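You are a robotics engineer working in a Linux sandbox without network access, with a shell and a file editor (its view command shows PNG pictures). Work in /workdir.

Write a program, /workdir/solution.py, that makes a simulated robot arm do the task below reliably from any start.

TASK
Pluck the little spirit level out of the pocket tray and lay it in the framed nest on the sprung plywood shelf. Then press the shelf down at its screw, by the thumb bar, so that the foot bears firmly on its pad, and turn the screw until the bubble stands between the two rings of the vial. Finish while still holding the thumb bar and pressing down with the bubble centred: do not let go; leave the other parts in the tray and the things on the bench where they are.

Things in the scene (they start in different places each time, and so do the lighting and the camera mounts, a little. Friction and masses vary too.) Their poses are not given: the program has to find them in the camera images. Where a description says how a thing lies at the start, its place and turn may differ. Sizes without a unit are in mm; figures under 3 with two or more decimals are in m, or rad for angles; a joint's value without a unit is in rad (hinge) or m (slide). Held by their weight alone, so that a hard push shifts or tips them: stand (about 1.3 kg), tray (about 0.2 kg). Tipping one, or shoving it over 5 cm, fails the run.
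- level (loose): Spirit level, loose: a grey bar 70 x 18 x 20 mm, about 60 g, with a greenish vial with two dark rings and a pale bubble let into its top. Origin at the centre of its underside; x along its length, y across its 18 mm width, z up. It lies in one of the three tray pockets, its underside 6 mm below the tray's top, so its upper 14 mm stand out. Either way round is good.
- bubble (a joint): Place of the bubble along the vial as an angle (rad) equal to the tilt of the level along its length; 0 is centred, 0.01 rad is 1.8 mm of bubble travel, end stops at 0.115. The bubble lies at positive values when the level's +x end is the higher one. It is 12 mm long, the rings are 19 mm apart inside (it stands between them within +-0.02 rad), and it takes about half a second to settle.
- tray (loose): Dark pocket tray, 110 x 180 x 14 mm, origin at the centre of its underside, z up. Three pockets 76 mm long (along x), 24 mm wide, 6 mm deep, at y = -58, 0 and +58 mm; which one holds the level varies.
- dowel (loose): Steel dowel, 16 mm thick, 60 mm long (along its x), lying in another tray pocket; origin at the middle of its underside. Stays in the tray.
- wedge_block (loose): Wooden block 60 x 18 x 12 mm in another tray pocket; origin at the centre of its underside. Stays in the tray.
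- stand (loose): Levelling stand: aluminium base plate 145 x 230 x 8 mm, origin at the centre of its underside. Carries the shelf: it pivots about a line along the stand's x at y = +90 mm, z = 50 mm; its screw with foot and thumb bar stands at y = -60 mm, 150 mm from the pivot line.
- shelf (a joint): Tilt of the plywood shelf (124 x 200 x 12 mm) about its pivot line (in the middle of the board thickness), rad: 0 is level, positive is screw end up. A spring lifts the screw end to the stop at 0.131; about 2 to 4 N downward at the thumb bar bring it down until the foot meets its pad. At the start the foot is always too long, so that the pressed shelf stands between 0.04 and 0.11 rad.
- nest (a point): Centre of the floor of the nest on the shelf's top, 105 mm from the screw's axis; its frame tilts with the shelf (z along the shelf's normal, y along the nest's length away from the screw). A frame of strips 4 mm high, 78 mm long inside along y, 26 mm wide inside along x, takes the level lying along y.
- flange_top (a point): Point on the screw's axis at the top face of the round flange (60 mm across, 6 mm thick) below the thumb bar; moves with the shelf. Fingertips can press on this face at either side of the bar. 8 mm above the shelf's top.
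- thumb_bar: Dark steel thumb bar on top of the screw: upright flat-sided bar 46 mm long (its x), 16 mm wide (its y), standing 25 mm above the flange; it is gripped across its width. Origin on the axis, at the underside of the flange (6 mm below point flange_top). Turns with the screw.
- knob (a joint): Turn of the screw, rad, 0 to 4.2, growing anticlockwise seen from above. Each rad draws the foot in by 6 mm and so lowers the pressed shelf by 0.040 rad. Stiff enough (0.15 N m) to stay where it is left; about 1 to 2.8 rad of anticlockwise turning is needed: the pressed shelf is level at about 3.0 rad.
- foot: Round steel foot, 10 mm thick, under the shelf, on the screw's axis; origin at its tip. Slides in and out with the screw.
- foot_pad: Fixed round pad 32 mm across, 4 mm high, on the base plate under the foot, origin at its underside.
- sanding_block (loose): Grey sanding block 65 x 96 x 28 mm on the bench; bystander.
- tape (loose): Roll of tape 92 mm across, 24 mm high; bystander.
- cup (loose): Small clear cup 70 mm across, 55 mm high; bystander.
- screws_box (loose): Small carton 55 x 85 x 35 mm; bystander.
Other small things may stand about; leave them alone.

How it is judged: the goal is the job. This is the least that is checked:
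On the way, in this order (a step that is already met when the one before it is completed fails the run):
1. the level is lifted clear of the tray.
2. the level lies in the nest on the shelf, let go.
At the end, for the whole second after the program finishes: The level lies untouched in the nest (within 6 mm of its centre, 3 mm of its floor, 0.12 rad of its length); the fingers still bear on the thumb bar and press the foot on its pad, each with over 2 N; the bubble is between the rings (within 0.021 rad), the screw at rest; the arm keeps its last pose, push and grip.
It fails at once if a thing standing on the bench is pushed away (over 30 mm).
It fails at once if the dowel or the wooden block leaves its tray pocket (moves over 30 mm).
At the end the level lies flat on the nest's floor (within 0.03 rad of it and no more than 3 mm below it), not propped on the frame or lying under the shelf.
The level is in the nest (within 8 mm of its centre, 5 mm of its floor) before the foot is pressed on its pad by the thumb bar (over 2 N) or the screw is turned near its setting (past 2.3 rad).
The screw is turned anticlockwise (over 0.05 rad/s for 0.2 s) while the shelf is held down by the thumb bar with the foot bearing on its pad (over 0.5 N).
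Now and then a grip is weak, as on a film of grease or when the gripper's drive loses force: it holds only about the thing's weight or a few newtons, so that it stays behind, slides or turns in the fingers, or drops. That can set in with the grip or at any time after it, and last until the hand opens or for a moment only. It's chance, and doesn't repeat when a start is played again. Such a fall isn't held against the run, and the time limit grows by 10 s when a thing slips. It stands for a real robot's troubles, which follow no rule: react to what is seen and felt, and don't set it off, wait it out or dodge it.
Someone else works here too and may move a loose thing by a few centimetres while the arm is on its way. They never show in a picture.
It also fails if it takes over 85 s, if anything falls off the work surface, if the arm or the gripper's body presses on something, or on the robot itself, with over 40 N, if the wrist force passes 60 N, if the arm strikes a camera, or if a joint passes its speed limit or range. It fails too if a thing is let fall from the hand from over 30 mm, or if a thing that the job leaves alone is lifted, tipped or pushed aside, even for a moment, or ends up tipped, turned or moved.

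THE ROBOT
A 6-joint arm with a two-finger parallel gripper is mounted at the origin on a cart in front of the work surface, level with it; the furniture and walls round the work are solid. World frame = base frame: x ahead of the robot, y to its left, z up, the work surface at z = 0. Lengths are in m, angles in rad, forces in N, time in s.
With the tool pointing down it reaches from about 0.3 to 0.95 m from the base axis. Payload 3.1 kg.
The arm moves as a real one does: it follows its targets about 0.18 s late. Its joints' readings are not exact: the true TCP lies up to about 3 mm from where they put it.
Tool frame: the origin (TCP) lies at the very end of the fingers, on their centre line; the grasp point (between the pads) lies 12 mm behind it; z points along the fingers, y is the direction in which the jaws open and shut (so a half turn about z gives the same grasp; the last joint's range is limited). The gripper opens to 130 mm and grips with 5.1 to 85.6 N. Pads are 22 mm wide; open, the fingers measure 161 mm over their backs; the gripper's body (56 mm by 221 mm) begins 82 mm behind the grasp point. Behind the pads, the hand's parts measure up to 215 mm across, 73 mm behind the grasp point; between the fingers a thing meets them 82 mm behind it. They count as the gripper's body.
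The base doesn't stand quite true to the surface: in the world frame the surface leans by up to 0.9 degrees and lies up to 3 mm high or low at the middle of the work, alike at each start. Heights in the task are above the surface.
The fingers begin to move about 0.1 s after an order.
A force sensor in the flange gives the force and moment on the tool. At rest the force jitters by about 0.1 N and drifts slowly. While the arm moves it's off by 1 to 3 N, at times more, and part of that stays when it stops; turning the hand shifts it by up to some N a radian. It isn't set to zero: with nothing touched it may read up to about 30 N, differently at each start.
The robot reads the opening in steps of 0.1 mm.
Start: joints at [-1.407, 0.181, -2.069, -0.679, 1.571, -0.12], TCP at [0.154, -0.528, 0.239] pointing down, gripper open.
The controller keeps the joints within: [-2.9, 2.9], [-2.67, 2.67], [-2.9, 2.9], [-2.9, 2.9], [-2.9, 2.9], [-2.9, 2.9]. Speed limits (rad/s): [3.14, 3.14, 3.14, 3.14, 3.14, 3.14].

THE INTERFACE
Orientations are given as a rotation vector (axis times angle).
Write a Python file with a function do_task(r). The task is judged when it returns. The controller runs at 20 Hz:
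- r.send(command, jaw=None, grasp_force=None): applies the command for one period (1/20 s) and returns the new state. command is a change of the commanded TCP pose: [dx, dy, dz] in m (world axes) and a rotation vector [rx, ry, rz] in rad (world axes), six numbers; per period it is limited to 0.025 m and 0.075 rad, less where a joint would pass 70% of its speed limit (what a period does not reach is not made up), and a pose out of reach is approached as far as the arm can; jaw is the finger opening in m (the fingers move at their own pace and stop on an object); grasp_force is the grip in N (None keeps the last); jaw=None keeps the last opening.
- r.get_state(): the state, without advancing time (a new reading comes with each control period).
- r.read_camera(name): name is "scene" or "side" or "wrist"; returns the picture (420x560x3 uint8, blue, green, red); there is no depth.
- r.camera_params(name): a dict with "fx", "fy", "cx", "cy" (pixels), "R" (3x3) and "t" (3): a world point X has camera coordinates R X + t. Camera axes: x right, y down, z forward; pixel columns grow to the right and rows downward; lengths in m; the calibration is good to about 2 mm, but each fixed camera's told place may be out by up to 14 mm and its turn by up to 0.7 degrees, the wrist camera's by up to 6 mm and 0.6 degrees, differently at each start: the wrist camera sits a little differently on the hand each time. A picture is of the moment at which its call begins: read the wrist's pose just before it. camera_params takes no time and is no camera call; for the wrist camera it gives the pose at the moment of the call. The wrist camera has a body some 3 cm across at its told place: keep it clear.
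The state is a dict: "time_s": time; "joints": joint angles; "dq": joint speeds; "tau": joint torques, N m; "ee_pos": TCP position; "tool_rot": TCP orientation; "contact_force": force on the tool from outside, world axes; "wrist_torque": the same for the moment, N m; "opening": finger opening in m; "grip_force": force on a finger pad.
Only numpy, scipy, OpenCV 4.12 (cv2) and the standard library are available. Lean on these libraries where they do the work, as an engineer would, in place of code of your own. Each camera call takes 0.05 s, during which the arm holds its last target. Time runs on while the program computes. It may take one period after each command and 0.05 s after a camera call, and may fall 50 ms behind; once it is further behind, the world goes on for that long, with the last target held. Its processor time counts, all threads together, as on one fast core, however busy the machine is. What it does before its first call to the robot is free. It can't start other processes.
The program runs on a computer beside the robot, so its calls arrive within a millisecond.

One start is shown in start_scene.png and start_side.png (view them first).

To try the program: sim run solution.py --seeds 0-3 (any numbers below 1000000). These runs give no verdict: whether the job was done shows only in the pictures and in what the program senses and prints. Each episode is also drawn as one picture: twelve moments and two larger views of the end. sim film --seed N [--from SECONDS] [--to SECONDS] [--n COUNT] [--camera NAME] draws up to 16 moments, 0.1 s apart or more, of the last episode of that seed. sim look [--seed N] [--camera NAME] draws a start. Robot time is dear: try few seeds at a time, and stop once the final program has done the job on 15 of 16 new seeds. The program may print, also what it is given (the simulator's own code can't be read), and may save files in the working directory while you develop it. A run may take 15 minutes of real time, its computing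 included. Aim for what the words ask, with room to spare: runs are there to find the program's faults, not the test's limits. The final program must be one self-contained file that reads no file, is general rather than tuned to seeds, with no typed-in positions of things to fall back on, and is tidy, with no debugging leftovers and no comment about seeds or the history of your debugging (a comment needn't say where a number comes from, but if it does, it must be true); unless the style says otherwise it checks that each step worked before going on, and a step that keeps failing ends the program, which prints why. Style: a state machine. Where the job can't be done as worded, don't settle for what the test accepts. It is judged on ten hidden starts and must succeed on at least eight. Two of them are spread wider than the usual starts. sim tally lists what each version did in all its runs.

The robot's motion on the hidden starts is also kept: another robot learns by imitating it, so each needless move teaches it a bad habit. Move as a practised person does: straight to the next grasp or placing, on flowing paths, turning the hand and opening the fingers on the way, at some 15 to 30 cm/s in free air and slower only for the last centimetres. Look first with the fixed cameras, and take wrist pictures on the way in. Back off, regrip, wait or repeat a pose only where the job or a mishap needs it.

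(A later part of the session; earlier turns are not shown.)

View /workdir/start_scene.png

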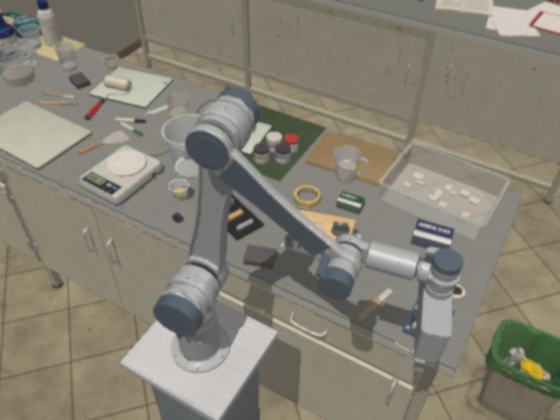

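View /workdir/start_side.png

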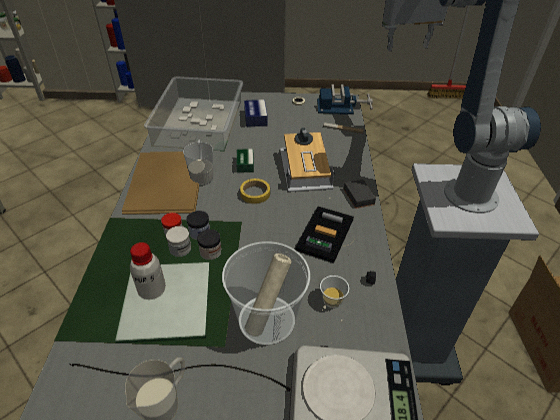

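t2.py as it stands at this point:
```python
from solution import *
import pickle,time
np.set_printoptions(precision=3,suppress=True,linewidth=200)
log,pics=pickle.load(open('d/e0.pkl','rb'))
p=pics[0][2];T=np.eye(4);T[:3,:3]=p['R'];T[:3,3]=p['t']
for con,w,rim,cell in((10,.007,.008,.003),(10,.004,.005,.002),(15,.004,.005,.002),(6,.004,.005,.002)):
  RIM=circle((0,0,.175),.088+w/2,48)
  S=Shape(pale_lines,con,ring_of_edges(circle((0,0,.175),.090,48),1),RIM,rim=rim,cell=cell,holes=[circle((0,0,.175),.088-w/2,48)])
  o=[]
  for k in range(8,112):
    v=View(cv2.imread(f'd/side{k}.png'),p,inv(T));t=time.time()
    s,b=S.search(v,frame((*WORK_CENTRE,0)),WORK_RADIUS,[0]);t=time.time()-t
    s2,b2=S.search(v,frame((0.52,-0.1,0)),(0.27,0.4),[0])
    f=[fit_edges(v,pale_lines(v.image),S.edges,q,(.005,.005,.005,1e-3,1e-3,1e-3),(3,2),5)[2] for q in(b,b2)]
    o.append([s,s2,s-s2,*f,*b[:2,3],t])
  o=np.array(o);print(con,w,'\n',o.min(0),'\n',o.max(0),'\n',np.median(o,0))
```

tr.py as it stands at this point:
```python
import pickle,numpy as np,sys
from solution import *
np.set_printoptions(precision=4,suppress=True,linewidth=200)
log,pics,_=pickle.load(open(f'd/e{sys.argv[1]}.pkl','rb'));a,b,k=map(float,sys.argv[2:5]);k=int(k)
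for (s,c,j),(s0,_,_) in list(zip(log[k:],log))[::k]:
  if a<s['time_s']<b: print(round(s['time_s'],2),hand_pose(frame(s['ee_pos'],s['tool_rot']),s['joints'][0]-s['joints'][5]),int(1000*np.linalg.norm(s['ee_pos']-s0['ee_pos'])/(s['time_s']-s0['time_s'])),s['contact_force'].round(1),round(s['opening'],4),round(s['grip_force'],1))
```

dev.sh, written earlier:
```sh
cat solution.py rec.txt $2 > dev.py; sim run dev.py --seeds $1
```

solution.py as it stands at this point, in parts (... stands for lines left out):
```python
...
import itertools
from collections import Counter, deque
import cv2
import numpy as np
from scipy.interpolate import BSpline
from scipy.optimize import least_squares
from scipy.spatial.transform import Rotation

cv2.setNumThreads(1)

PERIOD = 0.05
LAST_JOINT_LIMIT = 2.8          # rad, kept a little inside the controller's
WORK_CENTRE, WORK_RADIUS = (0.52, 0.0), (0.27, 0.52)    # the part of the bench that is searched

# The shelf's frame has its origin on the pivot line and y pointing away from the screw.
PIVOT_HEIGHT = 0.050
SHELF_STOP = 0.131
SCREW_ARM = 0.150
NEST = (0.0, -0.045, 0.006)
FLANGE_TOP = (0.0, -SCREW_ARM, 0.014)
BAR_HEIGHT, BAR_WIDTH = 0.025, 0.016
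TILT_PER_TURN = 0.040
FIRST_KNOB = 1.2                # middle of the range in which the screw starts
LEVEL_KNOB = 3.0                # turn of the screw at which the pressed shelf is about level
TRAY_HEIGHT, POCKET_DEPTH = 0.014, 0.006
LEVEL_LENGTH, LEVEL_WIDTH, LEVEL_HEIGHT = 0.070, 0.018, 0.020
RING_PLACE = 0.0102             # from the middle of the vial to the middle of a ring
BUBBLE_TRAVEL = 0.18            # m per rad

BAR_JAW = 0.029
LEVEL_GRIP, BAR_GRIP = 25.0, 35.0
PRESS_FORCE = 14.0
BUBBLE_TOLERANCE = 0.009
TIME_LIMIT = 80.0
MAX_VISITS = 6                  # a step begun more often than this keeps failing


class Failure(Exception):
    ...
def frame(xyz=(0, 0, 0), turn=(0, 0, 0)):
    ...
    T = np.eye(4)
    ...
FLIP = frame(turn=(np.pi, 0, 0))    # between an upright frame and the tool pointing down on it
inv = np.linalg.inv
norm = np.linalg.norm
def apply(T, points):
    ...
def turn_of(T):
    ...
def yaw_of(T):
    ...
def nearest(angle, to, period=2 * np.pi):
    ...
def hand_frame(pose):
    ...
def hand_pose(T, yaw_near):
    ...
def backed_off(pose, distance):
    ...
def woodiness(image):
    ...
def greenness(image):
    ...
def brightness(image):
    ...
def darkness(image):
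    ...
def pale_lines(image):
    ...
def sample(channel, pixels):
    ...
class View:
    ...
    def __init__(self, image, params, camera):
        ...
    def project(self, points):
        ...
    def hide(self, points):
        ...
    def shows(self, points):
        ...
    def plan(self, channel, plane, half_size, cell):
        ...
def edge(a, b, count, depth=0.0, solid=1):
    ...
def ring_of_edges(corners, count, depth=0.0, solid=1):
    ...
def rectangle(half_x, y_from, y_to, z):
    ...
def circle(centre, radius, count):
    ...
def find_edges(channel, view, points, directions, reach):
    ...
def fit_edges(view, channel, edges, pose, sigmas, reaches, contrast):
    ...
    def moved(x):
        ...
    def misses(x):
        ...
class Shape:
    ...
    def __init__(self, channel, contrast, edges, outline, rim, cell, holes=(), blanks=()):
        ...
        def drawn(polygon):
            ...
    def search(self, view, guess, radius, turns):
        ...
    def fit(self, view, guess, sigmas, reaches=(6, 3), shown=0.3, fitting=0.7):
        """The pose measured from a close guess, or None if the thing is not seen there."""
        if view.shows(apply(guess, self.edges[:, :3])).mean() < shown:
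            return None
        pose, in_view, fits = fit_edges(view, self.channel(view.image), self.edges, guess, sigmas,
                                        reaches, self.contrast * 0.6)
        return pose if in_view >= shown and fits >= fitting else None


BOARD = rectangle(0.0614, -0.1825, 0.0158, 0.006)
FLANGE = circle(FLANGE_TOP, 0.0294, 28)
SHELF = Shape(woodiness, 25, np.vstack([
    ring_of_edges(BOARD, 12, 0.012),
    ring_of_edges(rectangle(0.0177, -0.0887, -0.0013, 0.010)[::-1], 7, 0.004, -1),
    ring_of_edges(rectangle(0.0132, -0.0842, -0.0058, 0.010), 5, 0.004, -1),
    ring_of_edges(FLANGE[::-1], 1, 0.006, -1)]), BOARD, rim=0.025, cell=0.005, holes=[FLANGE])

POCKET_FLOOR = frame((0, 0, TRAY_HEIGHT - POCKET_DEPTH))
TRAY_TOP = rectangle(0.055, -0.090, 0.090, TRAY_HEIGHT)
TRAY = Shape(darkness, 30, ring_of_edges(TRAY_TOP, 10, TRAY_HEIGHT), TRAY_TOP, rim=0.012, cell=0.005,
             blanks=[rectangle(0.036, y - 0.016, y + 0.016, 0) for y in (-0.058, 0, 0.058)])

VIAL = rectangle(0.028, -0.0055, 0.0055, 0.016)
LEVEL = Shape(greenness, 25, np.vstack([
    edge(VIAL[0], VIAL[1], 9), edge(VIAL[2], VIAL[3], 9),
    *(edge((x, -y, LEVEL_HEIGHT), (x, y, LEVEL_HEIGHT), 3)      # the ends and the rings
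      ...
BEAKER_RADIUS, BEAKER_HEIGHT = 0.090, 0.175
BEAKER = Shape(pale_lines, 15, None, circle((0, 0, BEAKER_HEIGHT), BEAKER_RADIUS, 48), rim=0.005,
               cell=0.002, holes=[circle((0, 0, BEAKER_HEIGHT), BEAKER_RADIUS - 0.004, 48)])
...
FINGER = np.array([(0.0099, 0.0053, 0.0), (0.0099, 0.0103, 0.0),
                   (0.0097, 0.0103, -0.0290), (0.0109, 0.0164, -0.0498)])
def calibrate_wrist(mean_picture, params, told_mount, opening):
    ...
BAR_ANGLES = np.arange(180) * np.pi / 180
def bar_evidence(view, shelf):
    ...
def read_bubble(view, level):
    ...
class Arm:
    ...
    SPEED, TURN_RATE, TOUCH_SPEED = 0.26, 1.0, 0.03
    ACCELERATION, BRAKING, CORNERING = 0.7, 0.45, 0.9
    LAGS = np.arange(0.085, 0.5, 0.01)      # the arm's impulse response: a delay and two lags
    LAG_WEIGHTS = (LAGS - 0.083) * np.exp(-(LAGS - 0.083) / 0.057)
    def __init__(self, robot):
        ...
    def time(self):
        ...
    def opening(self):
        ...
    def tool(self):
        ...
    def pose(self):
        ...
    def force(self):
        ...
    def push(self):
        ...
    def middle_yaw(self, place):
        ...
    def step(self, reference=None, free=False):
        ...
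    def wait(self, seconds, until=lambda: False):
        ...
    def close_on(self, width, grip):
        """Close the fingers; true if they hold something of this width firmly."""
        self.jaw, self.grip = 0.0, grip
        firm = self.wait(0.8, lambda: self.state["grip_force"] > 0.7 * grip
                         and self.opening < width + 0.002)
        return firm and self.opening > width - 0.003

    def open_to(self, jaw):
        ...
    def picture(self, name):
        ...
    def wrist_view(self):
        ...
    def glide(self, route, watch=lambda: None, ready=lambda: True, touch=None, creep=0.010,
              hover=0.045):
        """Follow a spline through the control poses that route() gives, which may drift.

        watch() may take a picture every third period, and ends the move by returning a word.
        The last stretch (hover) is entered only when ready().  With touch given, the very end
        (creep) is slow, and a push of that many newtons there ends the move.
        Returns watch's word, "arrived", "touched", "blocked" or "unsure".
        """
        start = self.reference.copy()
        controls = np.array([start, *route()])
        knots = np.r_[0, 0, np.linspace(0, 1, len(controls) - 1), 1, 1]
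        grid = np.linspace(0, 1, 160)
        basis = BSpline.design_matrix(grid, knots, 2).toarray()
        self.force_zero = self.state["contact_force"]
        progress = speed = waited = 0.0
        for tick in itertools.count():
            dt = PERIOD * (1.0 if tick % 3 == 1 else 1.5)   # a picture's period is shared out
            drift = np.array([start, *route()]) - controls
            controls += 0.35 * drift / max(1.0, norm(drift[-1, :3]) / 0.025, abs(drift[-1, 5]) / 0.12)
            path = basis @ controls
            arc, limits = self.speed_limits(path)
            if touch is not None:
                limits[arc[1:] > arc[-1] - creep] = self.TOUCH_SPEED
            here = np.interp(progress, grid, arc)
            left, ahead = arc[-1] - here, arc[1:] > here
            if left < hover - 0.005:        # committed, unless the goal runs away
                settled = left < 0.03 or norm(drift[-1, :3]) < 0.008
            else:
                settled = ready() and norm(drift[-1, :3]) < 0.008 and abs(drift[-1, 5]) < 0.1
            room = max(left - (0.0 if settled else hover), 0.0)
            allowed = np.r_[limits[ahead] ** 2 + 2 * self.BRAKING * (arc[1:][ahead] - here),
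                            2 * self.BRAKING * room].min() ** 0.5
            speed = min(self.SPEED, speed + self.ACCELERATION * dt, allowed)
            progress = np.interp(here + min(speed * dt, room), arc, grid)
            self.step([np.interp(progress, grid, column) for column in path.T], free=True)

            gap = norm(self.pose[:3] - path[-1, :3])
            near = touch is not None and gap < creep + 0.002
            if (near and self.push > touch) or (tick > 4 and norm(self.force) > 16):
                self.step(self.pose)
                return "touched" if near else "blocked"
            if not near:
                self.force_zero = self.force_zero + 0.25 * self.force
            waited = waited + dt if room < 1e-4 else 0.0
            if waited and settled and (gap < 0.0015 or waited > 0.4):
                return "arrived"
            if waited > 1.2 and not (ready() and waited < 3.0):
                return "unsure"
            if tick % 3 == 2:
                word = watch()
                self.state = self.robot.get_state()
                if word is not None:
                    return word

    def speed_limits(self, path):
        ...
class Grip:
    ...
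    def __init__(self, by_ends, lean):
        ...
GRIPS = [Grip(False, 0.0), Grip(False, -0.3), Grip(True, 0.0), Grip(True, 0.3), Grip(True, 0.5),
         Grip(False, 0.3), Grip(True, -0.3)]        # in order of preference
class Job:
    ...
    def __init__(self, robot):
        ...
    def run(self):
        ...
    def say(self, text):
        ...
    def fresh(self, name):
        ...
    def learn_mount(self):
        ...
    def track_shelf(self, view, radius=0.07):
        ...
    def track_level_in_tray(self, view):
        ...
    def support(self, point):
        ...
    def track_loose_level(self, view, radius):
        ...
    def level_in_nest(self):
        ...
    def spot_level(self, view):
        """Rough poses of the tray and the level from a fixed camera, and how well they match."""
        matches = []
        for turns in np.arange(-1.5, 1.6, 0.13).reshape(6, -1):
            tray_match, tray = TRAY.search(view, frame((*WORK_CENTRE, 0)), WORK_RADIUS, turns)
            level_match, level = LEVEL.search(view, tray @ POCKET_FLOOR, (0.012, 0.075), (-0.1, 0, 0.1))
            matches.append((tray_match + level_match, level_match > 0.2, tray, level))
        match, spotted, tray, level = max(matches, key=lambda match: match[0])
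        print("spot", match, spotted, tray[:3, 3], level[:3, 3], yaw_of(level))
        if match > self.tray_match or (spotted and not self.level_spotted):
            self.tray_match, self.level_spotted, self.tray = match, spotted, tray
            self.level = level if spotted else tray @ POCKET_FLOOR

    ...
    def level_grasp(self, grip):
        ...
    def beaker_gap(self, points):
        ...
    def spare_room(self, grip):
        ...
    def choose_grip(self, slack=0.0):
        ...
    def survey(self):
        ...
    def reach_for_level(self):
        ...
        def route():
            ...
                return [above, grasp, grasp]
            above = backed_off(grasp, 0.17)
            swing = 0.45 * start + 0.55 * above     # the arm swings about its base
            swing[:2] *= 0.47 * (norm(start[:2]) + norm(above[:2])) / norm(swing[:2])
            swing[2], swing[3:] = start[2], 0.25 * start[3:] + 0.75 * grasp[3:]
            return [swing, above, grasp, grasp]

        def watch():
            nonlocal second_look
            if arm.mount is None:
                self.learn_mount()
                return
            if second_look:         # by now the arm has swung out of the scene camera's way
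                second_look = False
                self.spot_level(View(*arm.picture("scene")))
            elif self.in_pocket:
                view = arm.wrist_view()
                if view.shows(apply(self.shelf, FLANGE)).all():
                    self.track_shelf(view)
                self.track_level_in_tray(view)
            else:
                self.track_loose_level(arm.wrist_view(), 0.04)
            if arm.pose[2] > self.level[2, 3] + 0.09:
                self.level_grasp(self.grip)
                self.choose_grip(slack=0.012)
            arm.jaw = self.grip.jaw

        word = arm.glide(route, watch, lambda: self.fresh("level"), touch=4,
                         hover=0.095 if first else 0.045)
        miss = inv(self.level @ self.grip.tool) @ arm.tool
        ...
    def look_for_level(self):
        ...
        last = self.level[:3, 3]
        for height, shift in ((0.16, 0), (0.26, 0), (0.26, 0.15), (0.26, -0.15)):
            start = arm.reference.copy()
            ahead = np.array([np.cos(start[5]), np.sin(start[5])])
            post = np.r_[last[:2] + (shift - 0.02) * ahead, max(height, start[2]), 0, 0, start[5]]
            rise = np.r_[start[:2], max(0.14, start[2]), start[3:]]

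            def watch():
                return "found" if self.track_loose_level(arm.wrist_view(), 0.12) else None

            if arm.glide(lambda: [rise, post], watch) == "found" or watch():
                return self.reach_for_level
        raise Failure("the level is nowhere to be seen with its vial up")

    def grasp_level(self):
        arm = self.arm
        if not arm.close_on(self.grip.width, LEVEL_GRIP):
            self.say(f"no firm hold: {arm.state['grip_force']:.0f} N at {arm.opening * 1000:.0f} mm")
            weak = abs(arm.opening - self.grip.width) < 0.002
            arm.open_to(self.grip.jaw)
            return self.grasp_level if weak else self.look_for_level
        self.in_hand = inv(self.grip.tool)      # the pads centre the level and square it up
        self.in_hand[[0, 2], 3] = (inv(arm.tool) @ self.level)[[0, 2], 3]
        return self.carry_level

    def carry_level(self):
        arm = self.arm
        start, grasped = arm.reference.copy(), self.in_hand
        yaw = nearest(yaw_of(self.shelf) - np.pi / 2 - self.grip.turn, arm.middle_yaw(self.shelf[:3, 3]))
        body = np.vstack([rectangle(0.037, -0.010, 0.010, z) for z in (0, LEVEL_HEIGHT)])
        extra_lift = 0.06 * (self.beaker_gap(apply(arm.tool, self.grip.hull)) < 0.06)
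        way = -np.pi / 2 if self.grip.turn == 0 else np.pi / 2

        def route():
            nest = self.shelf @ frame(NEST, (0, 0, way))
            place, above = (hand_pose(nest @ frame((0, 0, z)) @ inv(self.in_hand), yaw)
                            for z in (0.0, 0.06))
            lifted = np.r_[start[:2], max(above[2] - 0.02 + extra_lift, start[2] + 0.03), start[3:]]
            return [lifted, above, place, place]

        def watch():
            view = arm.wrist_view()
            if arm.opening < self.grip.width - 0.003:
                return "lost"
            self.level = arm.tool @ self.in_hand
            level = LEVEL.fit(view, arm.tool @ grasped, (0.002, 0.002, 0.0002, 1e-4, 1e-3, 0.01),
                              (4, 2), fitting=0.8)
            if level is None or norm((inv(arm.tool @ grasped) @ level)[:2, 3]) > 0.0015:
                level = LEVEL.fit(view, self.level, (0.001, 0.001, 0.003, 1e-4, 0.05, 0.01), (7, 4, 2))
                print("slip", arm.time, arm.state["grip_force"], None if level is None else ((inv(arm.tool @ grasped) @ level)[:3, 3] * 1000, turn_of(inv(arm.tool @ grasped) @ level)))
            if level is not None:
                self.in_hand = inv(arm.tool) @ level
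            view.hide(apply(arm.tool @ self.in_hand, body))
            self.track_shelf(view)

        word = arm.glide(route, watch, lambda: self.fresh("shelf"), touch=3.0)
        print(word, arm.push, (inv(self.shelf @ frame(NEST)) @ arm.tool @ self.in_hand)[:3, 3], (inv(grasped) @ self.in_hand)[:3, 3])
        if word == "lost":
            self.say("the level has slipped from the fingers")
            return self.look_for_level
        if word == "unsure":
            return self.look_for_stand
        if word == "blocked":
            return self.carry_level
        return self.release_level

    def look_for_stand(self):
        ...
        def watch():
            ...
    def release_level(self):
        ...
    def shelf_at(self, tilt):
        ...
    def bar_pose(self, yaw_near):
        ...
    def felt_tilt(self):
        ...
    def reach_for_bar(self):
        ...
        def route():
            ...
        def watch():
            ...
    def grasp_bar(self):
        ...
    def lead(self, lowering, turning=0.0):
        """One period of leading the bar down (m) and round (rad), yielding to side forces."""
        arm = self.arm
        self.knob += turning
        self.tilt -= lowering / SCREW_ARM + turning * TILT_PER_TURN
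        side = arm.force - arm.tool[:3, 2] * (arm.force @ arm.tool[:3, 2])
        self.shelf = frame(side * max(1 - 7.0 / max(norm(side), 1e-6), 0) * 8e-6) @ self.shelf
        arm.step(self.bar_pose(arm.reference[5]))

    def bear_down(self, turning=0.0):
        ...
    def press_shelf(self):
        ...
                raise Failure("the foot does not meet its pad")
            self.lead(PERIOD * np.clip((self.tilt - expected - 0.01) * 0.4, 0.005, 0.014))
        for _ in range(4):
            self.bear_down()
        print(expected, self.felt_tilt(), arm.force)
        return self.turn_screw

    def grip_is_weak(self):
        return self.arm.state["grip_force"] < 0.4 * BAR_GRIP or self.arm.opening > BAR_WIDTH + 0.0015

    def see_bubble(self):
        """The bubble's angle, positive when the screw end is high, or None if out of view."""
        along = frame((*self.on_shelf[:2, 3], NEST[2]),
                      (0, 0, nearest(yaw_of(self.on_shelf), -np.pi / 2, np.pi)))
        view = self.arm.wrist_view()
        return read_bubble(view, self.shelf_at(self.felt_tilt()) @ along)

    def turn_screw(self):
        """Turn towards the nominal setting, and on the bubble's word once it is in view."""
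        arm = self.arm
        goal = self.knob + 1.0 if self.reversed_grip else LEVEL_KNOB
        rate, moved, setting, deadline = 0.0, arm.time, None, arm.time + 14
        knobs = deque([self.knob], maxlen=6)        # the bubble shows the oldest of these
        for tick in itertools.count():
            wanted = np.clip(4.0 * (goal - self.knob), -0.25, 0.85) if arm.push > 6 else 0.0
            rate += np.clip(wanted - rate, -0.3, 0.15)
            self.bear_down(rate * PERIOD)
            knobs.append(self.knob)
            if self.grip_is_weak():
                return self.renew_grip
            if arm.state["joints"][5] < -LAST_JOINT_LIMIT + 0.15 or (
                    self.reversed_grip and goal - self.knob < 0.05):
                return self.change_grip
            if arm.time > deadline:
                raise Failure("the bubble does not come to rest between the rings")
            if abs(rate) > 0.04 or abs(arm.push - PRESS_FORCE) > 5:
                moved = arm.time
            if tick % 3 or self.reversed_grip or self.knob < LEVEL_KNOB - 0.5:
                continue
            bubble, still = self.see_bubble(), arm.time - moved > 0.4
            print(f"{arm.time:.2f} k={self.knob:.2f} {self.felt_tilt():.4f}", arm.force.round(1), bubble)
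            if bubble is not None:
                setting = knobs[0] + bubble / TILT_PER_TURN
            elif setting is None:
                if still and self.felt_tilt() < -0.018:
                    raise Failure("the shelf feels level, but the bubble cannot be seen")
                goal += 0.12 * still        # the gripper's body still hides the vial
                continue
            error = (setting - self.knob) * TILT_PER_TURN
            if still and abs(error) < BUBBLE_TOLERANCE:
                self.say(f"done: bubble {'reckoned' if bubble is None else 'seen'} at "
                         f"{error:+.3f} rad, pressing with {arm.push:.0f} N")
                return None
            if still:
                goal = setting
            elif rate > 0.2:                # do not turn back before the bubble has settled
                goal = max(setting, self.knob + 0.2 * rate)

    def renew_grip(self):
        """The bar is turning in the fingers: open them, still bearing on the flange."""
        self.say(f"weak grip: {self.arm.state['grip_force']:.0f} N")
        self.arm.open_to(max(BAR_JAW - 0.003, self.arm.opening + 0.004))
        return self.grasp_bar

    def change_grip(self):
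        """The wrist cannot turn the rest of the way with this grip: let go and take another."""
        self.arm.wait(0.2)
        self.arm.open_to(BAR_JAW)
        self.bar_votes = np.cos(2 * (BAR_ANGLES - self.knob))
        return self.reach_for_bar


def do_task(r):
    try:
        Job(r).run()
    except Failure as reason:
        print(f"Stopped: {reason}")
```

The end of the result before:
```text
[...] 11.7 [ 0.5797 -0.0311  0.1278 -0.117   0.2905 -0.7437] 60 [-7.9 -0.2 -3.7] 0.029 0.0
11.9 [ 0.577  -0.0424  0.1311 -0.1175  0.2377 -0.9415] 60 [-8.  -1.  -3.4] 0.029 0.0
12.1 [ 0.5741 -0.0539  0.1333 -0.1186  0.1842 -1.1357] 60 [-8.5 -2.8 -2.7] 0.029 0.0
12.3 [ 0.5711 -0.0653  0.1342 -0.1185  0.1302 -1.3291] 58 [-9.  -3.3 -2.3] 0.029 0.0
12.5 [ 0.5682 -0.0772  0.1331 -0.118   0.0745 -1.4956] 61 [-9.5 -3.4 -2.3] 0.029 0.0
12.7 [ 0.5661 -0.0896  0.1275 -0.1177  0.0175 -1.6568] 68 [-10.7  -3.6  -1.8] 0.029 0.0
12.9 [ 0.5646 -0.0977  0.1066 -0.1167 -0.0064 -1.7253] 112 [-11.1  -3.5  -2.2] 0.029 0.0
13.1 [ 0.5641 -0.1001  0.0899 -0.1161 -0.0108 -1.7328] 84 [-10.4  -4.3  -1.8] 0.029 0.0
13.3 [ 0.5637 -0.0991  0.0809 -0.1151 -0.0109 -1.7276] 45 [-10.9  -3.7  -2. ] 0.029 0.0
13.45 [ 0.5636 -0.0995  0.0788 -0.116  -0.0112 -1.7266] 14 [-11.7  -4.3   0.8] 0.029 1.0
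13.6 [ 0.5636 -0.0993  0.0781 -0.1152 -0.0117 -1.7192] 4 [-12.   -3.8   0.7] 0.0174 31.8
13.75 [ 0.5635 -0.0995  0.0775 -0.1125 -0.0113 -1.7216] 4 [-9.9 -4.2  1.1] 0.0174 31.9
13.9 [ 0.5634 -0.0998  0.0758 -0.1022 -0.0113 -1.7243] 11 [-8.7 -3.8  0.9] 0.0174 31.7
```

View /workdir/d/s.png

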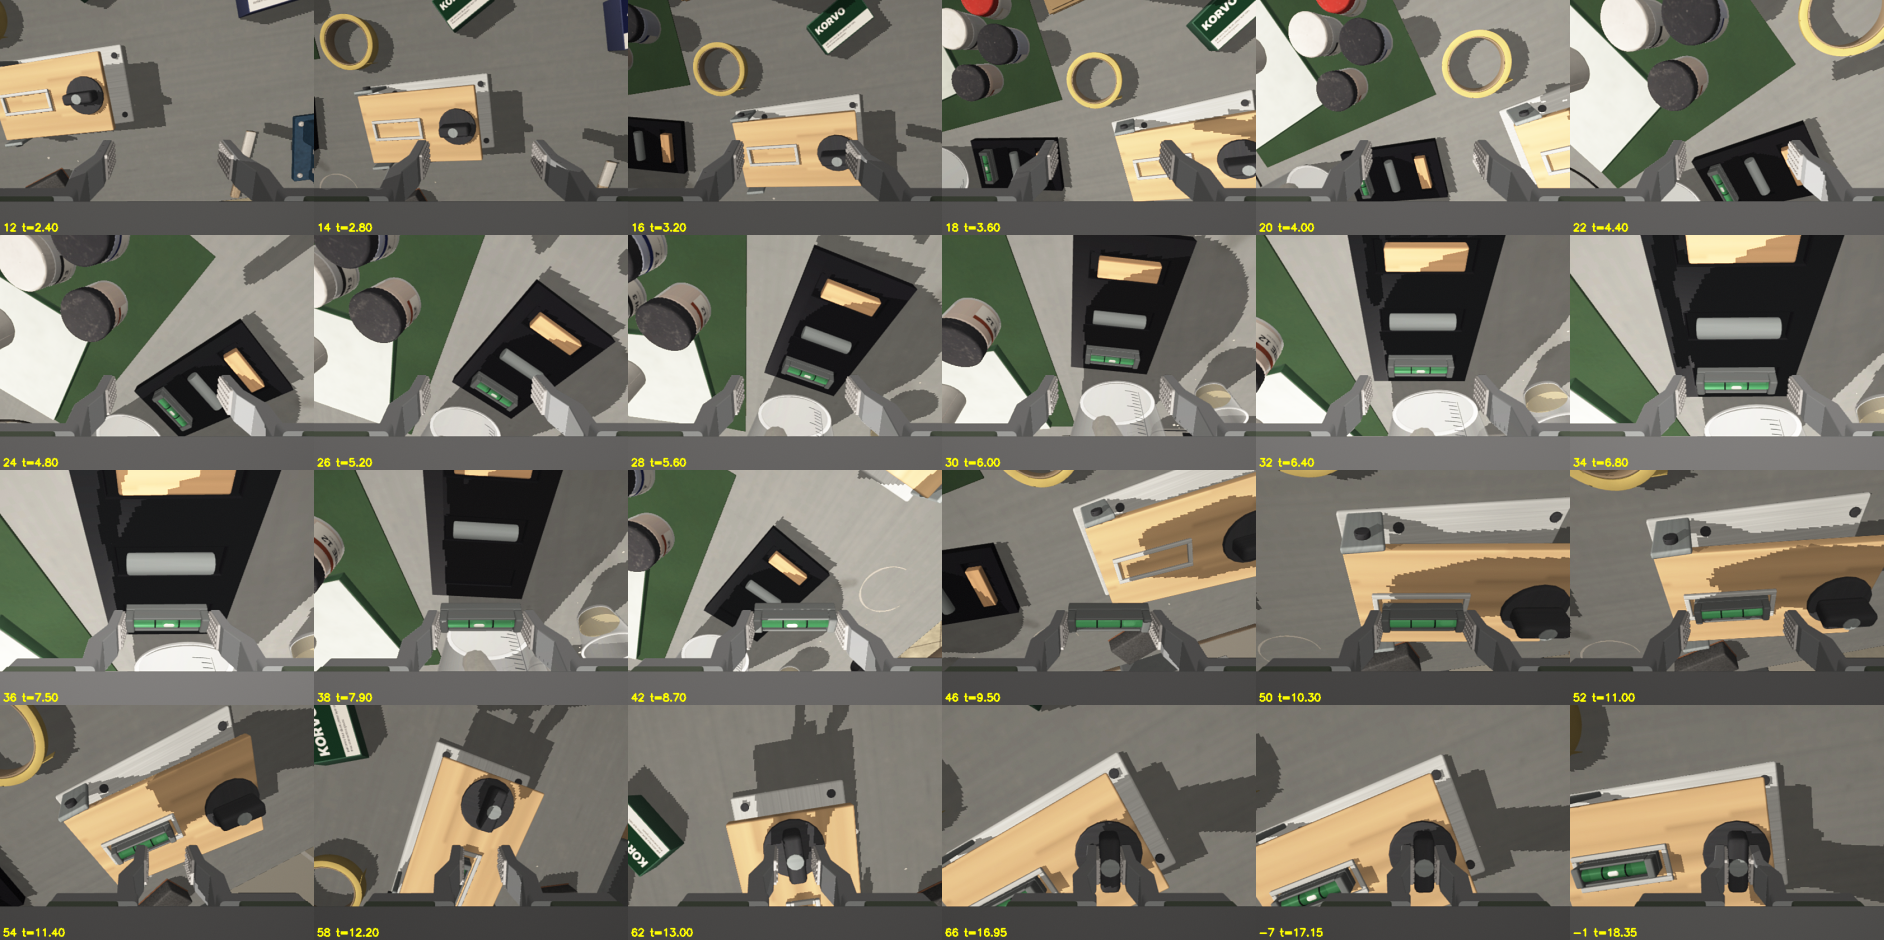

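```bash
cd /workdir; cat > t2.py <<'E'
from solution import *
import pickle
np.set_printoptions(precision=2,suppress=True,linewidth=200)
for n in (1,2,3,4):
    log,pics,info=pickle.load(open(f'd/e{n}.pkl','rb'));tray=info['tray'];rows=[]
    for i,(c,s,p,im) in enumerate(pics):
        if c!='wrist' or not 2.5<s['time_s']<(7.2 if n==4 else 5.0):continue
        v=View(im,p,frame(s['ee_pos'],s['tool_rot'])@info['mount']);v.clear[300:]=0
        t=TRAY.fit(v,tray,(.01,.01,.002,.002,.002,.05),shown=.45)
        if t is None: continue
        sc,g=LEVEL.search(v,t@POCKET_FLOOR,(.008,.066),(0,))
        if sc<.2: continue
        y=round((inv(t)@g)[1,3]/.058)*.058;L=t@POCKET_FLOOR@frame((0,y,0))
        pl=v.plan(greenness(im),L@frame((0,0,.016)),(.025,.015),.0001);pr=np.median(pl,axis=1)
        k=np.flatnonzero(pr>pr.max()/2);eye=(inv(L)@v.camera)[:3,3]-[0,0,.016]
        a=eye[1]/eye[2];lo,hi=(k[[0,-1]]-len(pr)//2)*.1
        l=LEVEL.fit(v,L,(.005,.005,.0003,1e-4,1e-4,.05),(5,3),.3,.3)
        print(n,i,f'tan {a:.2f} along {eye[0]/eye[2]:.2f} lo {lo:.1f} hi {hi:.1f}',None if l is None else ((inv(L)@l)[:2,3]*1000,read_bubble(v,l)))
E
python3 t2.py; python3 tr.py 4 13.3 18.5 8
```

```text
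1 14 tan -0.41 along 0.47 lo -5.6 hi 5.2 (array([0.87, 0.02]), np.float64(-0.0025000000000000005))
1 15 tan -0.28 along 0.43 lo -5.5 hi 5.3 (array([ 0.83, -0.18]), np.float64(0.0))
1 16 tan -0.16 along 0.39 lo -3.4 hi 5.4 (array([0.84, 0.07]), None)
1 17 tan -0.04 along 0.34 lo -5.6 hi 5.5 (array([ 0.14, -0.06]), np.float64(-0.0008333333333333335))
1 18 tan 0.09 along 0.29 lo -5.6 hi 5.7 (array([0.34, 0.04]), np.float64(-0.0016666666666666666))
1 19 tan 0.15 along 0.27 lo -5.5 hi 5.9 (array([0.19, 0.25]), np.float64(-0.0016666666666666666))
1 20 tan 0.14 along 0.29 lo -5.7 hi 5.9 (array([0.37, 0.19]), np.float64(0.0))
1 21 tan 0.09 along 0.32 lo -5.9 hi 5.7 (array([0.49, 0.01]), np.float64(-0.0008333333333333333))
1 22 tan 0.06 along 0.34 lo -5.9 hi 5.6 (array([ 0.54, -0.2 ]), np.float64(0.0))
1 23 tan 0.06 along 0.38 lo -5.9 hi 5.6 (array([ 0.67, -0.11]), np.float64(-0.0008333333333333335))
1 24 tan 0.05 along 0.41 lo -6.0 hi 5.6 (array([ 0.75, -0.2 ]), np.float64(0.0))
2 16 tan -0.59 along -0.27 lo -5.7 hi 4.7 (array([-0.05, -0.34]), np.float64(0.0008333333333333333))
2 17 tan -0.49 along -0.17 lo -5.8 hi 4.9 (array([ 0.04, -0.48]), np.float64(0.0008333333333333333))
2 18 tan -0.36 along -0.07 lo -5.7 hi 5.3 (array([-0.06, -0.24]), np.float64(0.0))
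2 19 tan -0.23 along 0.03 lo -5.9 hi 5.3 (array([ 0.11, -0.3 ]), np.float64(0.0))
2 20 tan -0.12 along 0.13 lo -6.0 hi 5.4 (array([ 0.19, -0.35]), np.float64(-0.0008333333333333333))
2 21 tan -0.01 along 0.24 lo -5.7 hi 5.5 (array([ 0.25, -0.06]), np.float64(-0.0008333333333333333))
2 22 tan 0.04 along 0.33 lo -5.8 hi 5.6 (array([0.4 , 0.02]), np.float64(0.0))
2 23 tan 0.05 along 0.40 lo -5.8 hi 5.7 (array([ 0.57, -0.  ]), np.float64(-0.0008333333333333335))
2 24 tan 0.06 along 0.45 lo -5.9 hi 5.7 (array([ 0.72, -0.01]), np.float64(-0.0008333333333333335))
3 18 tan -0.48 along 0.17 lo -5.5 hi 5.3 (array([ 0.33, -0.1 ]), np.float64(-0.0008333333333333333))
3 19 tan -0.39 along 0.12 lo -6.0 hi 5.2 (array([ 0.4 , -0.44]), np.float64(-0.0008333333333333333))
3 20 tan -0.31 along 0.07 lo -6.1 hi 5.2 (array([ 0.29, -0.43]), np.float64(0.0))
3 21 tan -0.29 along 0.06 lo -6.2 hi 5.0 (array([ 0.18, -0.59]), np.float64(0.0))
3 22 tan -0.34 along 0.06 lo -6.3 hi 5.1 (array([ 0.35, -0.64]), np.float64(-0.0008333333333333333))
3 23 tan -0.39 along 0.07 lo -6.2 hi 5.1 (array([ 0.32, -0.62]), np.float64(-0.0008333333333333333))
3 24 tan -0.42 along 0.08 lo -6.2 hi 5.0 (array([ 0.35, -0.68]), np.float64(0.0008333333333333333))
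4 17 tan -0.93 along 0.55 lo -4.1 hi 5.2 (array([1.46, 0.13]), np.float64(0.0008333333333333332))
4 18 tan -0.84 along 0.57 lo -4.2 hi 5.2 (array([1.38, 0.02]), np.float64(-0.003333333333333334))
4 25 tan -0.80 along 0.56 lo -5.1 hi 5.0 (array([ 1.  , -0.19]), np.float64(-0.0008333333333333335))
4 26 tan -0.85 along 0.49 lo -4.8 hi 5.2 (array([0.92, 0.03]), np.float64(-0.0008333333333333335))
4 27 tan -0.90 along 0.41 lo -4.8 hi 5.2 (array([0.8 , 0.15]), np.float64(-0.0008333333333333335))
4 28 tan -0.93 along 0.33 lo -4.7 hi 5.4 (array([0.63, 0.21]), np.float64(-0.0008333333333333335))
4 29 tan -0.96 along 0.24 lo -4.7 hi 5.4 (array([0.64, 0.27]), np.float64(0.0008333333333333333))
4 30 tan -1.00 along 0.14 lo -4.9 hi 5.2 (array([0.46, 0.1 ]), np.float64(-0.0008333333333333333))
4 31 tan -1.04 along 0.09 lo -4.8 hi 5.2 (array([0.36, 0.13]), np.float64(0.0008333333333333333))
4 32 tan -1.16 along 0.07 lo -4.5 hi 5.5 (array([0.28, 0.48]), np.float64(-0.0008333333333333333))
4 33 tan -1.27 along 0.07 lo -4.5 hi 5.6 (array([0.32, 0.94]), np.float64(0.0008333333333333333))
4 34 tan -1.34 along 0.09 lo -4.3 hi 5.9 (array([0.2 , 1.23]), np.float64(-0.0008333333333333333))
4 35 tan -1.37 along 0.10 lo -4.3 hi 5.9 (array([0.24, 1.26]), np.float64(0.0008333333333333333))
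13.65 [ 0.5636 -0.0994  0.0779 -0.115  -0.0115 -1.7197] 15 [-10.8  -3.8   0.9] 0.0174 31.9
14.05 [ 0.5631 -0.1002  0.0739 -0.0909 -0.0107 -1.725 ] 10 [-8.2 -3.9  1.2] 0.0174 31.6
14.45 [ 0.5631 -0.1006  0.071  -0.0726 -0.01   -1.7252] 7 [-11.2  -3.1   1.5] 0.0174 31.6
14.85 [ 0.5631 -0.1009  0.069  -0.059  -0.0096 -1.725 ] 5 [-13.7  -1.4   2.9] 0.0174 31.6
15.25 [ 0.5636 -0.1012  0.0686 -0.0507 -0.0117 -1.723 ] 1 [-16.3  -0.5   9.5] 0.0174 32.5
15.65 [ 0.5641 -0.1011  0.0678 -0.0418 -0.0131 -1.5472] 2 [-16.3   0.7  13.3] 0.0163 34.3
16.05 [ 0.5642 -0.1018  0.0659 -0.0292 -0.0151 -1.214 ] 5 [-14.2   0.7  12.3] 0.0163 34.7
16.45 [ 0.5642 -0.1025  0.0639 -0.0159 -0.0168 -0.8744] 5 [-14.5   1.7  13.5] 0.0163 34.7
16.95 [ 0.5641 -0.1033  0.0617 -0.0023 -0.0182 -0.5149] 4 [-13.4   3.8  12.8] 0.0162 34.7
17.5 [ 0.564  -0.1038  0.0602  0.0088 -0.0192 -0.2293] 3 [-13.4   4.9  13.3] 0.0159 35.5
18.05 [ 0.5639 -0.1039  0.0598  0.011  -0.0192 -0.159 ] 0 [-13.3   4.7  12.6] 0.0159 35.4
```

```bash
cd /workdir; cat > ed.py <<'E'
s=open('solution.py').read()
def rep(a,b):
    global s
    assert s.count(a)==1,(s.count(a),a)
    s=s.replace(a,b)
def between(a,b,new):
    global s
    i=s.index(a);j=s.index(b,i);s=s[:i]+new+s[j:]
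def save(): open('solution.py','w').write(s)
E
python3 - <<'E'
from ed import *
rep("WORK_CENTRE, WORK_RADIUS = (0.52, 0.0), (0.27, 0.52)    # the part of the bench that is searched",
"WORK_CENTRE, WORK_RADIUS = (0.55, 0.0), (0.30, 0.54)    # the part of the bench that is searched")
rep("            tray_match, tray = TRAY.search(view, frame((*WORK_CENTRE, 0)), WORK_RADIUS, turns)\n            level_match, level = LEVEL.search(view, tray @ POCKET_FLOOR, (0.012, 0.075), (-0.1, 0, 0.1))\n",
"""            tray_match, tray = TRAY.search(view, frame((*WORK_CENTRE, 0)), WORK_RADIUS, turns,
                                           avoid=greenness(view.image) > 12)
            level_match, level = LEVEL.search(view, tray @ POCKET_FLOOR, (0.012, 0.075), (-0.1, 0, 0.1))
""") if 0 else None
rep("            self.level = level if spotted else tray @ POCKET_FLOOR\n","""            nearest_pocket = frame((0, np.copysign(POCKET_PITCH, (inv(tray) @ view.camera)[1, 3]), 0))
            self.level = level if spotted else tray @ POCKET_FLOOR @ nearest_pocket    # hidden first
""")
rep("TRAY_HEIGHT, POCKET_DEPTH = 0.014, 0.006","TRAY_HEIGHT, POCKET_DEPTH, POCKET_PITCH = 0.014, 0.006, 0.058")
rep("for y in (-0.058, 0, 0.058)])","\n                     for y in (-POCKET_PITCH, 0, POCKET_PITCH)])")
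rep("            controls += 0.35 * drift / max(1.0, norm(drift[-1, :3]) / 0.025, abs(drift[-1, 5]) / 0.12)\n",
"""            swerve = 0.35 * basis[np.searchsorted(grid, progress)] @ drift
            controls += 0.35 * drift / max(1.0, norm(swerve[:3]) / 0.006, norm(swerve[3:]) / 0.03)
""")
between("        def watch():\n            view = arm.wrist_view()\n            if arm.opening < self.grip.width","            view.hide(apply(arm.tool @ self.in_hand",'''        def watch():
            nonlocal first_look
            view = arm.wrist_view()
            if arm.opening < self.grip.width - 0.003:
                return "lost"
            self.level = arm.tool @ self.in_hand
            level = LEVEL.fit(view, self.level, (0.002, 0.002, 0.0002, 1e-4, 1e-3, 0.01), (4, 2),
                              fitting=0.5)
            if level is not None and first_look is None:
                first_look = inv(arm.tool) @ level
                if norm((inv(self.level) @ level)[:2, 3]) < 0.002:
                    self.in_hand = first_look @ frame(-0.5 * (inv(self.level) @ level)[:3, 3])
            if level is None or norm((inv(arm.tool @ first_look) @ level)[:2, 3]) > 0.001:
                level = LEVEL.fit(view, self.level, (0.001, 0.001, 0.003, 1e-4, 0.05, 0.01), (7, 4, 2))
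                print("slip", arm.time, arm.state["grip_force"], None if level is None else ((inv(arm.tool @ grasped) @ level)[:3, 3] * 1000, turn_of(inv(arm.tool @ grasped) @ level)))
                if level is not None:
                    self.in_hand = first_look = inv(arm.tool) @ level
''')
rep("start, grasped = arm.reference.copy(), self.in_hand","start, grasped, first_look = arm.reference.copy(), self.in_hand, None")
rep("        firm = self.wait(0.8, lambda: self.state[\"grip_force\"] > 0.7 * grip\n                         and self.opening < width + 0.002)","        firm = self.wait(0.8, lambda: self.state[\"grip_force\"] > 0.7 * grip\n                         and self.opening < width + 0.0035)")
between("    def grip_is_weak","    def see_bubble","")
rep("            if self.grip_is_weak():\n","            closest = min(closest, arm.opening)\n            if arm.state[\"grip_force\"] < 0.4 * BAR_GRIP or arm.opening > closest + 0.002:\n")
rep("        knobs = deque([self.knob], maxlen=6) ","        closest = arm.opening\n        knobs = deque([self.knob], maxlen=7) ")
rep("self.reversed_grip else LEVEL_KNOB\n","self.reversed_grip else LEVEL_KNOB - 0.05\n")
rep("wanted = np.clip(4.0 * (goal - self.knob), -0.25, 0.85) if arm.push > 6 else 0.0",
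"""left = goal - self.knob
            wanted = np.sign(left) * min(1.3 * abs(left) ** 0.5, 10 * abs(left)) * (arm.push > 6)
            wanted = np.clip(wanted, -0.25, 0.9)""")
rep("elif rate > 0.2:  ","elif rate > 0.1:  ")
rep("max(setting, self.knob + 0.2 * rate)","max(setting, self.knob + 0.1 * rate)")
rep("self.felt_tilt() < -0.018","self.felt_tilt() < -0.022")
rep("max(1 - 7.0 / max","max(1 - 10.0 / max")
between("    def renew_grip","    def change_grip",'''    def renew_grip(self):
        """The bar turns in the fingers: open them, ease off, and line up with it again."""
        arm = self.arm
        self.say(f"weak grip: {arm.state['grip_force']:.0f} N at {arm.opening * 1000:.0f} mm")
        arm.jaw = max(BAR_JAW, arm.opening + 0.004)
        ahead = self.knob_lead() + max(arm.opening - BAR_WIDTH, 0) / PAD_WIDTH
        for _ in range(8):
            self.lead(-0.0002 + ahead / 8 * TILT_PER_TURN * SCREW_ARM, -ahead / 8)
        return self.grasp_bar

    def knob_lead(self):
        """How far the hand's turning lags behind its reference."""
        return self.arm.reference[5] - self.arm.pose[5]

''')
rep("BAR_JAW = 0.029\n","PAD_WIDTH = 0.022\nBAR_JAW = 0.029\n")
save()
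E
cat > drop.txt <<'E'
def HOOK(q,job):
    delays=list(DELAYS);st=dict(t=None,until=-1)
    orig=job.carry_level
    def carry_level():
        st['t']=job.arm.time+delays.pop(0) if delays else None
        return orig()
    job.carry_level=carry_level
    def hook(c,jaw,f):
        t=job.arm.time
        if st['t'] is not None and t>st['t']: st['t']=None;st['until']=t+0.12;print('DROP',t,job.arm.pose)
        if t<st['until']: jaw=job.grip.width+0.002
        return c,jaw,f
    q.hook=hook
E
(echo "DELAYS=[0.1,0.5,1.0,1.3,1.2]"; cat drop.txt) > h.txt; bash dev.sh 2-3 h.txt
```

```text
seed 2: stopped at 24.86 s: the program stopped with an error, or used up its computing time (24.86 s, 0.06 s of it while the program computed)
  peaks (forces smoothed over 0.04 s; joint_speed as a share of its limit): {'wrist_N': 17.27, 'joint_speed': 0.38}; upsets: ['stand was moved 19 mm at 13.3 s']
  printed:
    Traceback (most recent call last):
      File "/workdir/dev.py", line 1093, in do_task
        pickle.dump((q.log,q.pics,dict(mount=job.arm.mount,shelf=job.shelf,tray=job.tray,level=job.level,on_shelf=job.on_shelf)),open(f'd/e{n}.pkl','wb'));print('saved',n)
        ~~~~~~~~~~~^^^^^^^^^^^^^^^^^^^^^^^^^^^^^^^^^^^^^^^^^^^^^^^^^^^^^^^^^^^^^^^^^^^^^^^^^^^^^^^^^^^^^^^^^^^^^^^^^^^^^^^^^^^^^^^^^^^^^^^^^^^^^^^^^^^^^^^
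    OSError: [Errno 27] File too large
     0.00 s  survey
    spot 0.8773535490036011 True [0.59  0.225 0.   ] [0.5687 0.173  0.008 ] -0.46000000000000085
     0.00 s  reach_for_level
    arrived [ 0.0809 -0.0118 -0.1791] [0.5485 0.1481 0.0069] [-0.0003  0.0006  0.0007]
     4.76 s  grasp_level
     5.01 s  carry_level
    DROP 5.2083 [ 0.5472  0.146   0.0185  0.0049 -0.0082 -0.4378]
    lost 0.8825111231818656 [-0.0905  0.2367  0.0375] [0.0001 0.     0.    ]
     5.61 s  the level has slipped from the fingers
     5.61 s  look_for_level
     6.41 s  reach_for_level
    arrived [ 0.0809 -0.0118 -0.1791] [0.5508 0.1442 0.0152] [-0.0019  0.0002  0.0042]
     8.06 s  grasp_level
     8.31 s  carry_level
    DROP 8.9083 [ 0.551   0.1152  0.0806 -0.0283 -0.052  -0.5938]
    slip 9.0583 0.0 (array([ 0.2441,  1.2702, -2.027 ]), array([ 0.0003, -0.043 ,  0.012 ]))
    lost 0.7721186310474353 [-0.0604  0.1648  0.062 ] [ 0.0002  0.0013 -0.002 ]
     9.31 s  the level has slipped from the fingers
     9.31 s  look_for_level
     9.91 s  reach_for_level
    arrived [ 0.0809 -0.0118 -0.1791] [0.5428 0.0869 0.0002] [-0.0014  0.0024  0.0023]
    11.86 s  grasp_level
    12.11 s  carry_level
    DROP 13.1583 [ 0.5549 -0.0017  0.1118 -0.0411  0.01   -1.0273]
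    touched 7.618437946625097 [ 0.0011 -0.0001  0.0016] [-0.0002  0.0001  0.    ]
    14.66 s  release_level
    14.86 s  reach_for_bar
    astray 1.0995574287564276 0.9079238888295493 -0.8895841074988236 [ 0.5996 -0.1041  0.0458]
    15.06 s  the level does not lie in the nest
    15.06 s  look_for_level
    15.26 s  reach_for_level
    arrived [ 0.0809 -0.0118 -0.1791] [ 0.5839 -0.148   0.0646] [-0.0003  0.      0.0044]
    16.36 s  grasp_level
    16.61 s  carry_level
    touched 5.003099893464499 [ 0.0007 -0.0003  0.0051] [-0.0003  0.0001 -0.0001]
    17.76 s  release_level
    17.96 s  reach_for_bar
    DROP 17.9583 [ 0.5879 -0.1444  0.069  -0.1168  0.0424 -1.8572]
    [ 0.0005 -0.0427  0.0092] -1.5732245487724166
    arrived 1.0995574287564276 2.094167795446714 1.7196461335124078 [ 0.5992 -0.1038  0.0463]
    19.66 s  grasp_bar
    19.86 s  press_shelf
    0.0760177028497429 0.07077312234460054 [-1.3457  4.345  11.6954]
    21.31 s  turn_screw
    23.01 k=2.52 0.0198 [-4.7  6.4 15.3] None
    23.21 k=2.64 0.0138 [-3.5  6.5 14.8] None
    23.41 k=2.74 0.0087 [-3.5  6.5 14.4] None
    23.61 k=2.82 0.0044 [-3.6  7.  14.9] None
    23.81 k=2.89 0.0013 [-4.6  6.5 15.5] None
    24.01 k=2.93 -0.0014 [-2.9  6.5 13.7] 0.0025
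    24.21 k=2.95 -0.0031 [-2.7  6.4 14.2] -0.0008333333333333333
    24.41 k=2.95 -0.0039 [-2.9  6.2 14.1] -0.0025
    24.61 k=2.95 -0.0041 [-2.8  6.3 14. ] -0.0025
    24.81 k=2.95 -0.0041 [-2.8  6.3 14.1] -0.0016666666666666666
    24.81 s  done: bubble seen at -0.002 rad, pressing with 14 N
seed 3: ran (19.22 s, 0.12 s of it while the program computed)
  peaks (forces smoothed over 0.04 s; joint_speed as a share of its limit): {'wrist_N': 27.94, 'joint_speed': 0.45}; upsets: ['stand was moved 25 mm at 2.0 s']
  printed:
     0.00 s  survey
    spot 0.6397495269775391 True [0.525 0.29  0.   ] [0.5313 0.2908 0.008 ] -0.20000000000000107
     0.00 s  reach_for_level
    grip 0.0 2 0.042824235014169654 [0.612 0.472]
    arrived [ 0.076  -0.0113 -0.1748] [0.5311 0.2953 0.0077] [-0.0004 -0.0001 -0.0004]
     4.96 s  grasp_level
     5.21 s  carry_level
    DROP 5.4083 [ 0.5309  0.2936  0.0196 -0.0001  0.0007 -1.8254]
    slip 5.5583 0.0 None
    lost 0.2080529025298381 [0.0075 0.2824 0.0436] [0.0001 0.     0.    ]
     5.81 s  the level has slipped from the fingers
     5.81 s  look_for_level
     6.61 s  reach_for_level
    arrived [ 0.076  -0.0113 -0.1748] [0.5317 0.2954 0.0085] [ 0.0024  0.0008 -0.0011]
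     8.06 s  grasp_level
     8.31 s  carry_level
    DROP 8.9083 [ 0.534   0.2654  0.0783 -0.0065 -0.006  -1.648 ]
    slip 9.0583 0.0 None
    lost 0.6730495946588544 [0.006  0.2168 0.0677] [-0.  0.  0.]
     9.31 s  the level has slipped from the fingers
     9.31 s  look_for_level
     9.71 s  reach_for_level
    touched [ 0.076  -0.0113 -0.1748] [ 0.6013  0.1969 -0.0009] [-0.0034 -0.0015 -0.0051]
    11.31 s  did not get to the level (touched)
    11.31 s  look_for_level
    11.51 s  reach_for_level
    touched [ 0.076  -0.0113 -0.1748] [ 0.6014  0.1994 -0.0013] [ 0.0024 -0.0014 -0.0054]
    12.16 s  did not get to the level (touched)
    12.16 s  look_for_level
    12.36 s  reach_for_level
    touched [ 0.076  -0.0113 -0.1748] [ 0.6019  0.198  -0.001 ] [ 0.0002 -0.0016 -0.0052]
    13.01 s  grasp_level
    13.21 s  carry_level
    DROP 14.2583 [ 0.5832  0.1264  0.1177 -0.0365 -0.0124 -1.0541]
    lost 0.2745076539281333 [0.034  0.0929 0.062 ] [ 0.0002 -0.0007 -0.    ]
    14.61 s  the level has slipped from the fingers
    14.61 s  look_for_level
    15.01 s  reach_for_level
    grip 15.0083 5 -0.0034892330579724927 [0.612 0.472]
    arrived [ 0.076  -0.0113 -0.1748] [ 0.5661  0.089  -0.0011] [ 0.0038  0.0063 -0.0034]
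    17.46 s  did not get to the level (arrived)
    17.46 s  look_for_level
    Traceback (most recent call last):
      File "/workdir/dev.py", line 1090, in do_task
        try: job.run()
             ~~~~~~~^^
      File "/workdir/dev.py", line 598, in run
        raise Failure(f"step {name} keeps failing")
    program.Failure: step reach_for_level keeps failing
    saved 5
seed 2 drawn, picture: /workdir/pics/film_10_2.png
seed 3 drawn, picture: /workdir/pics/film_10_3.png
2 run
```

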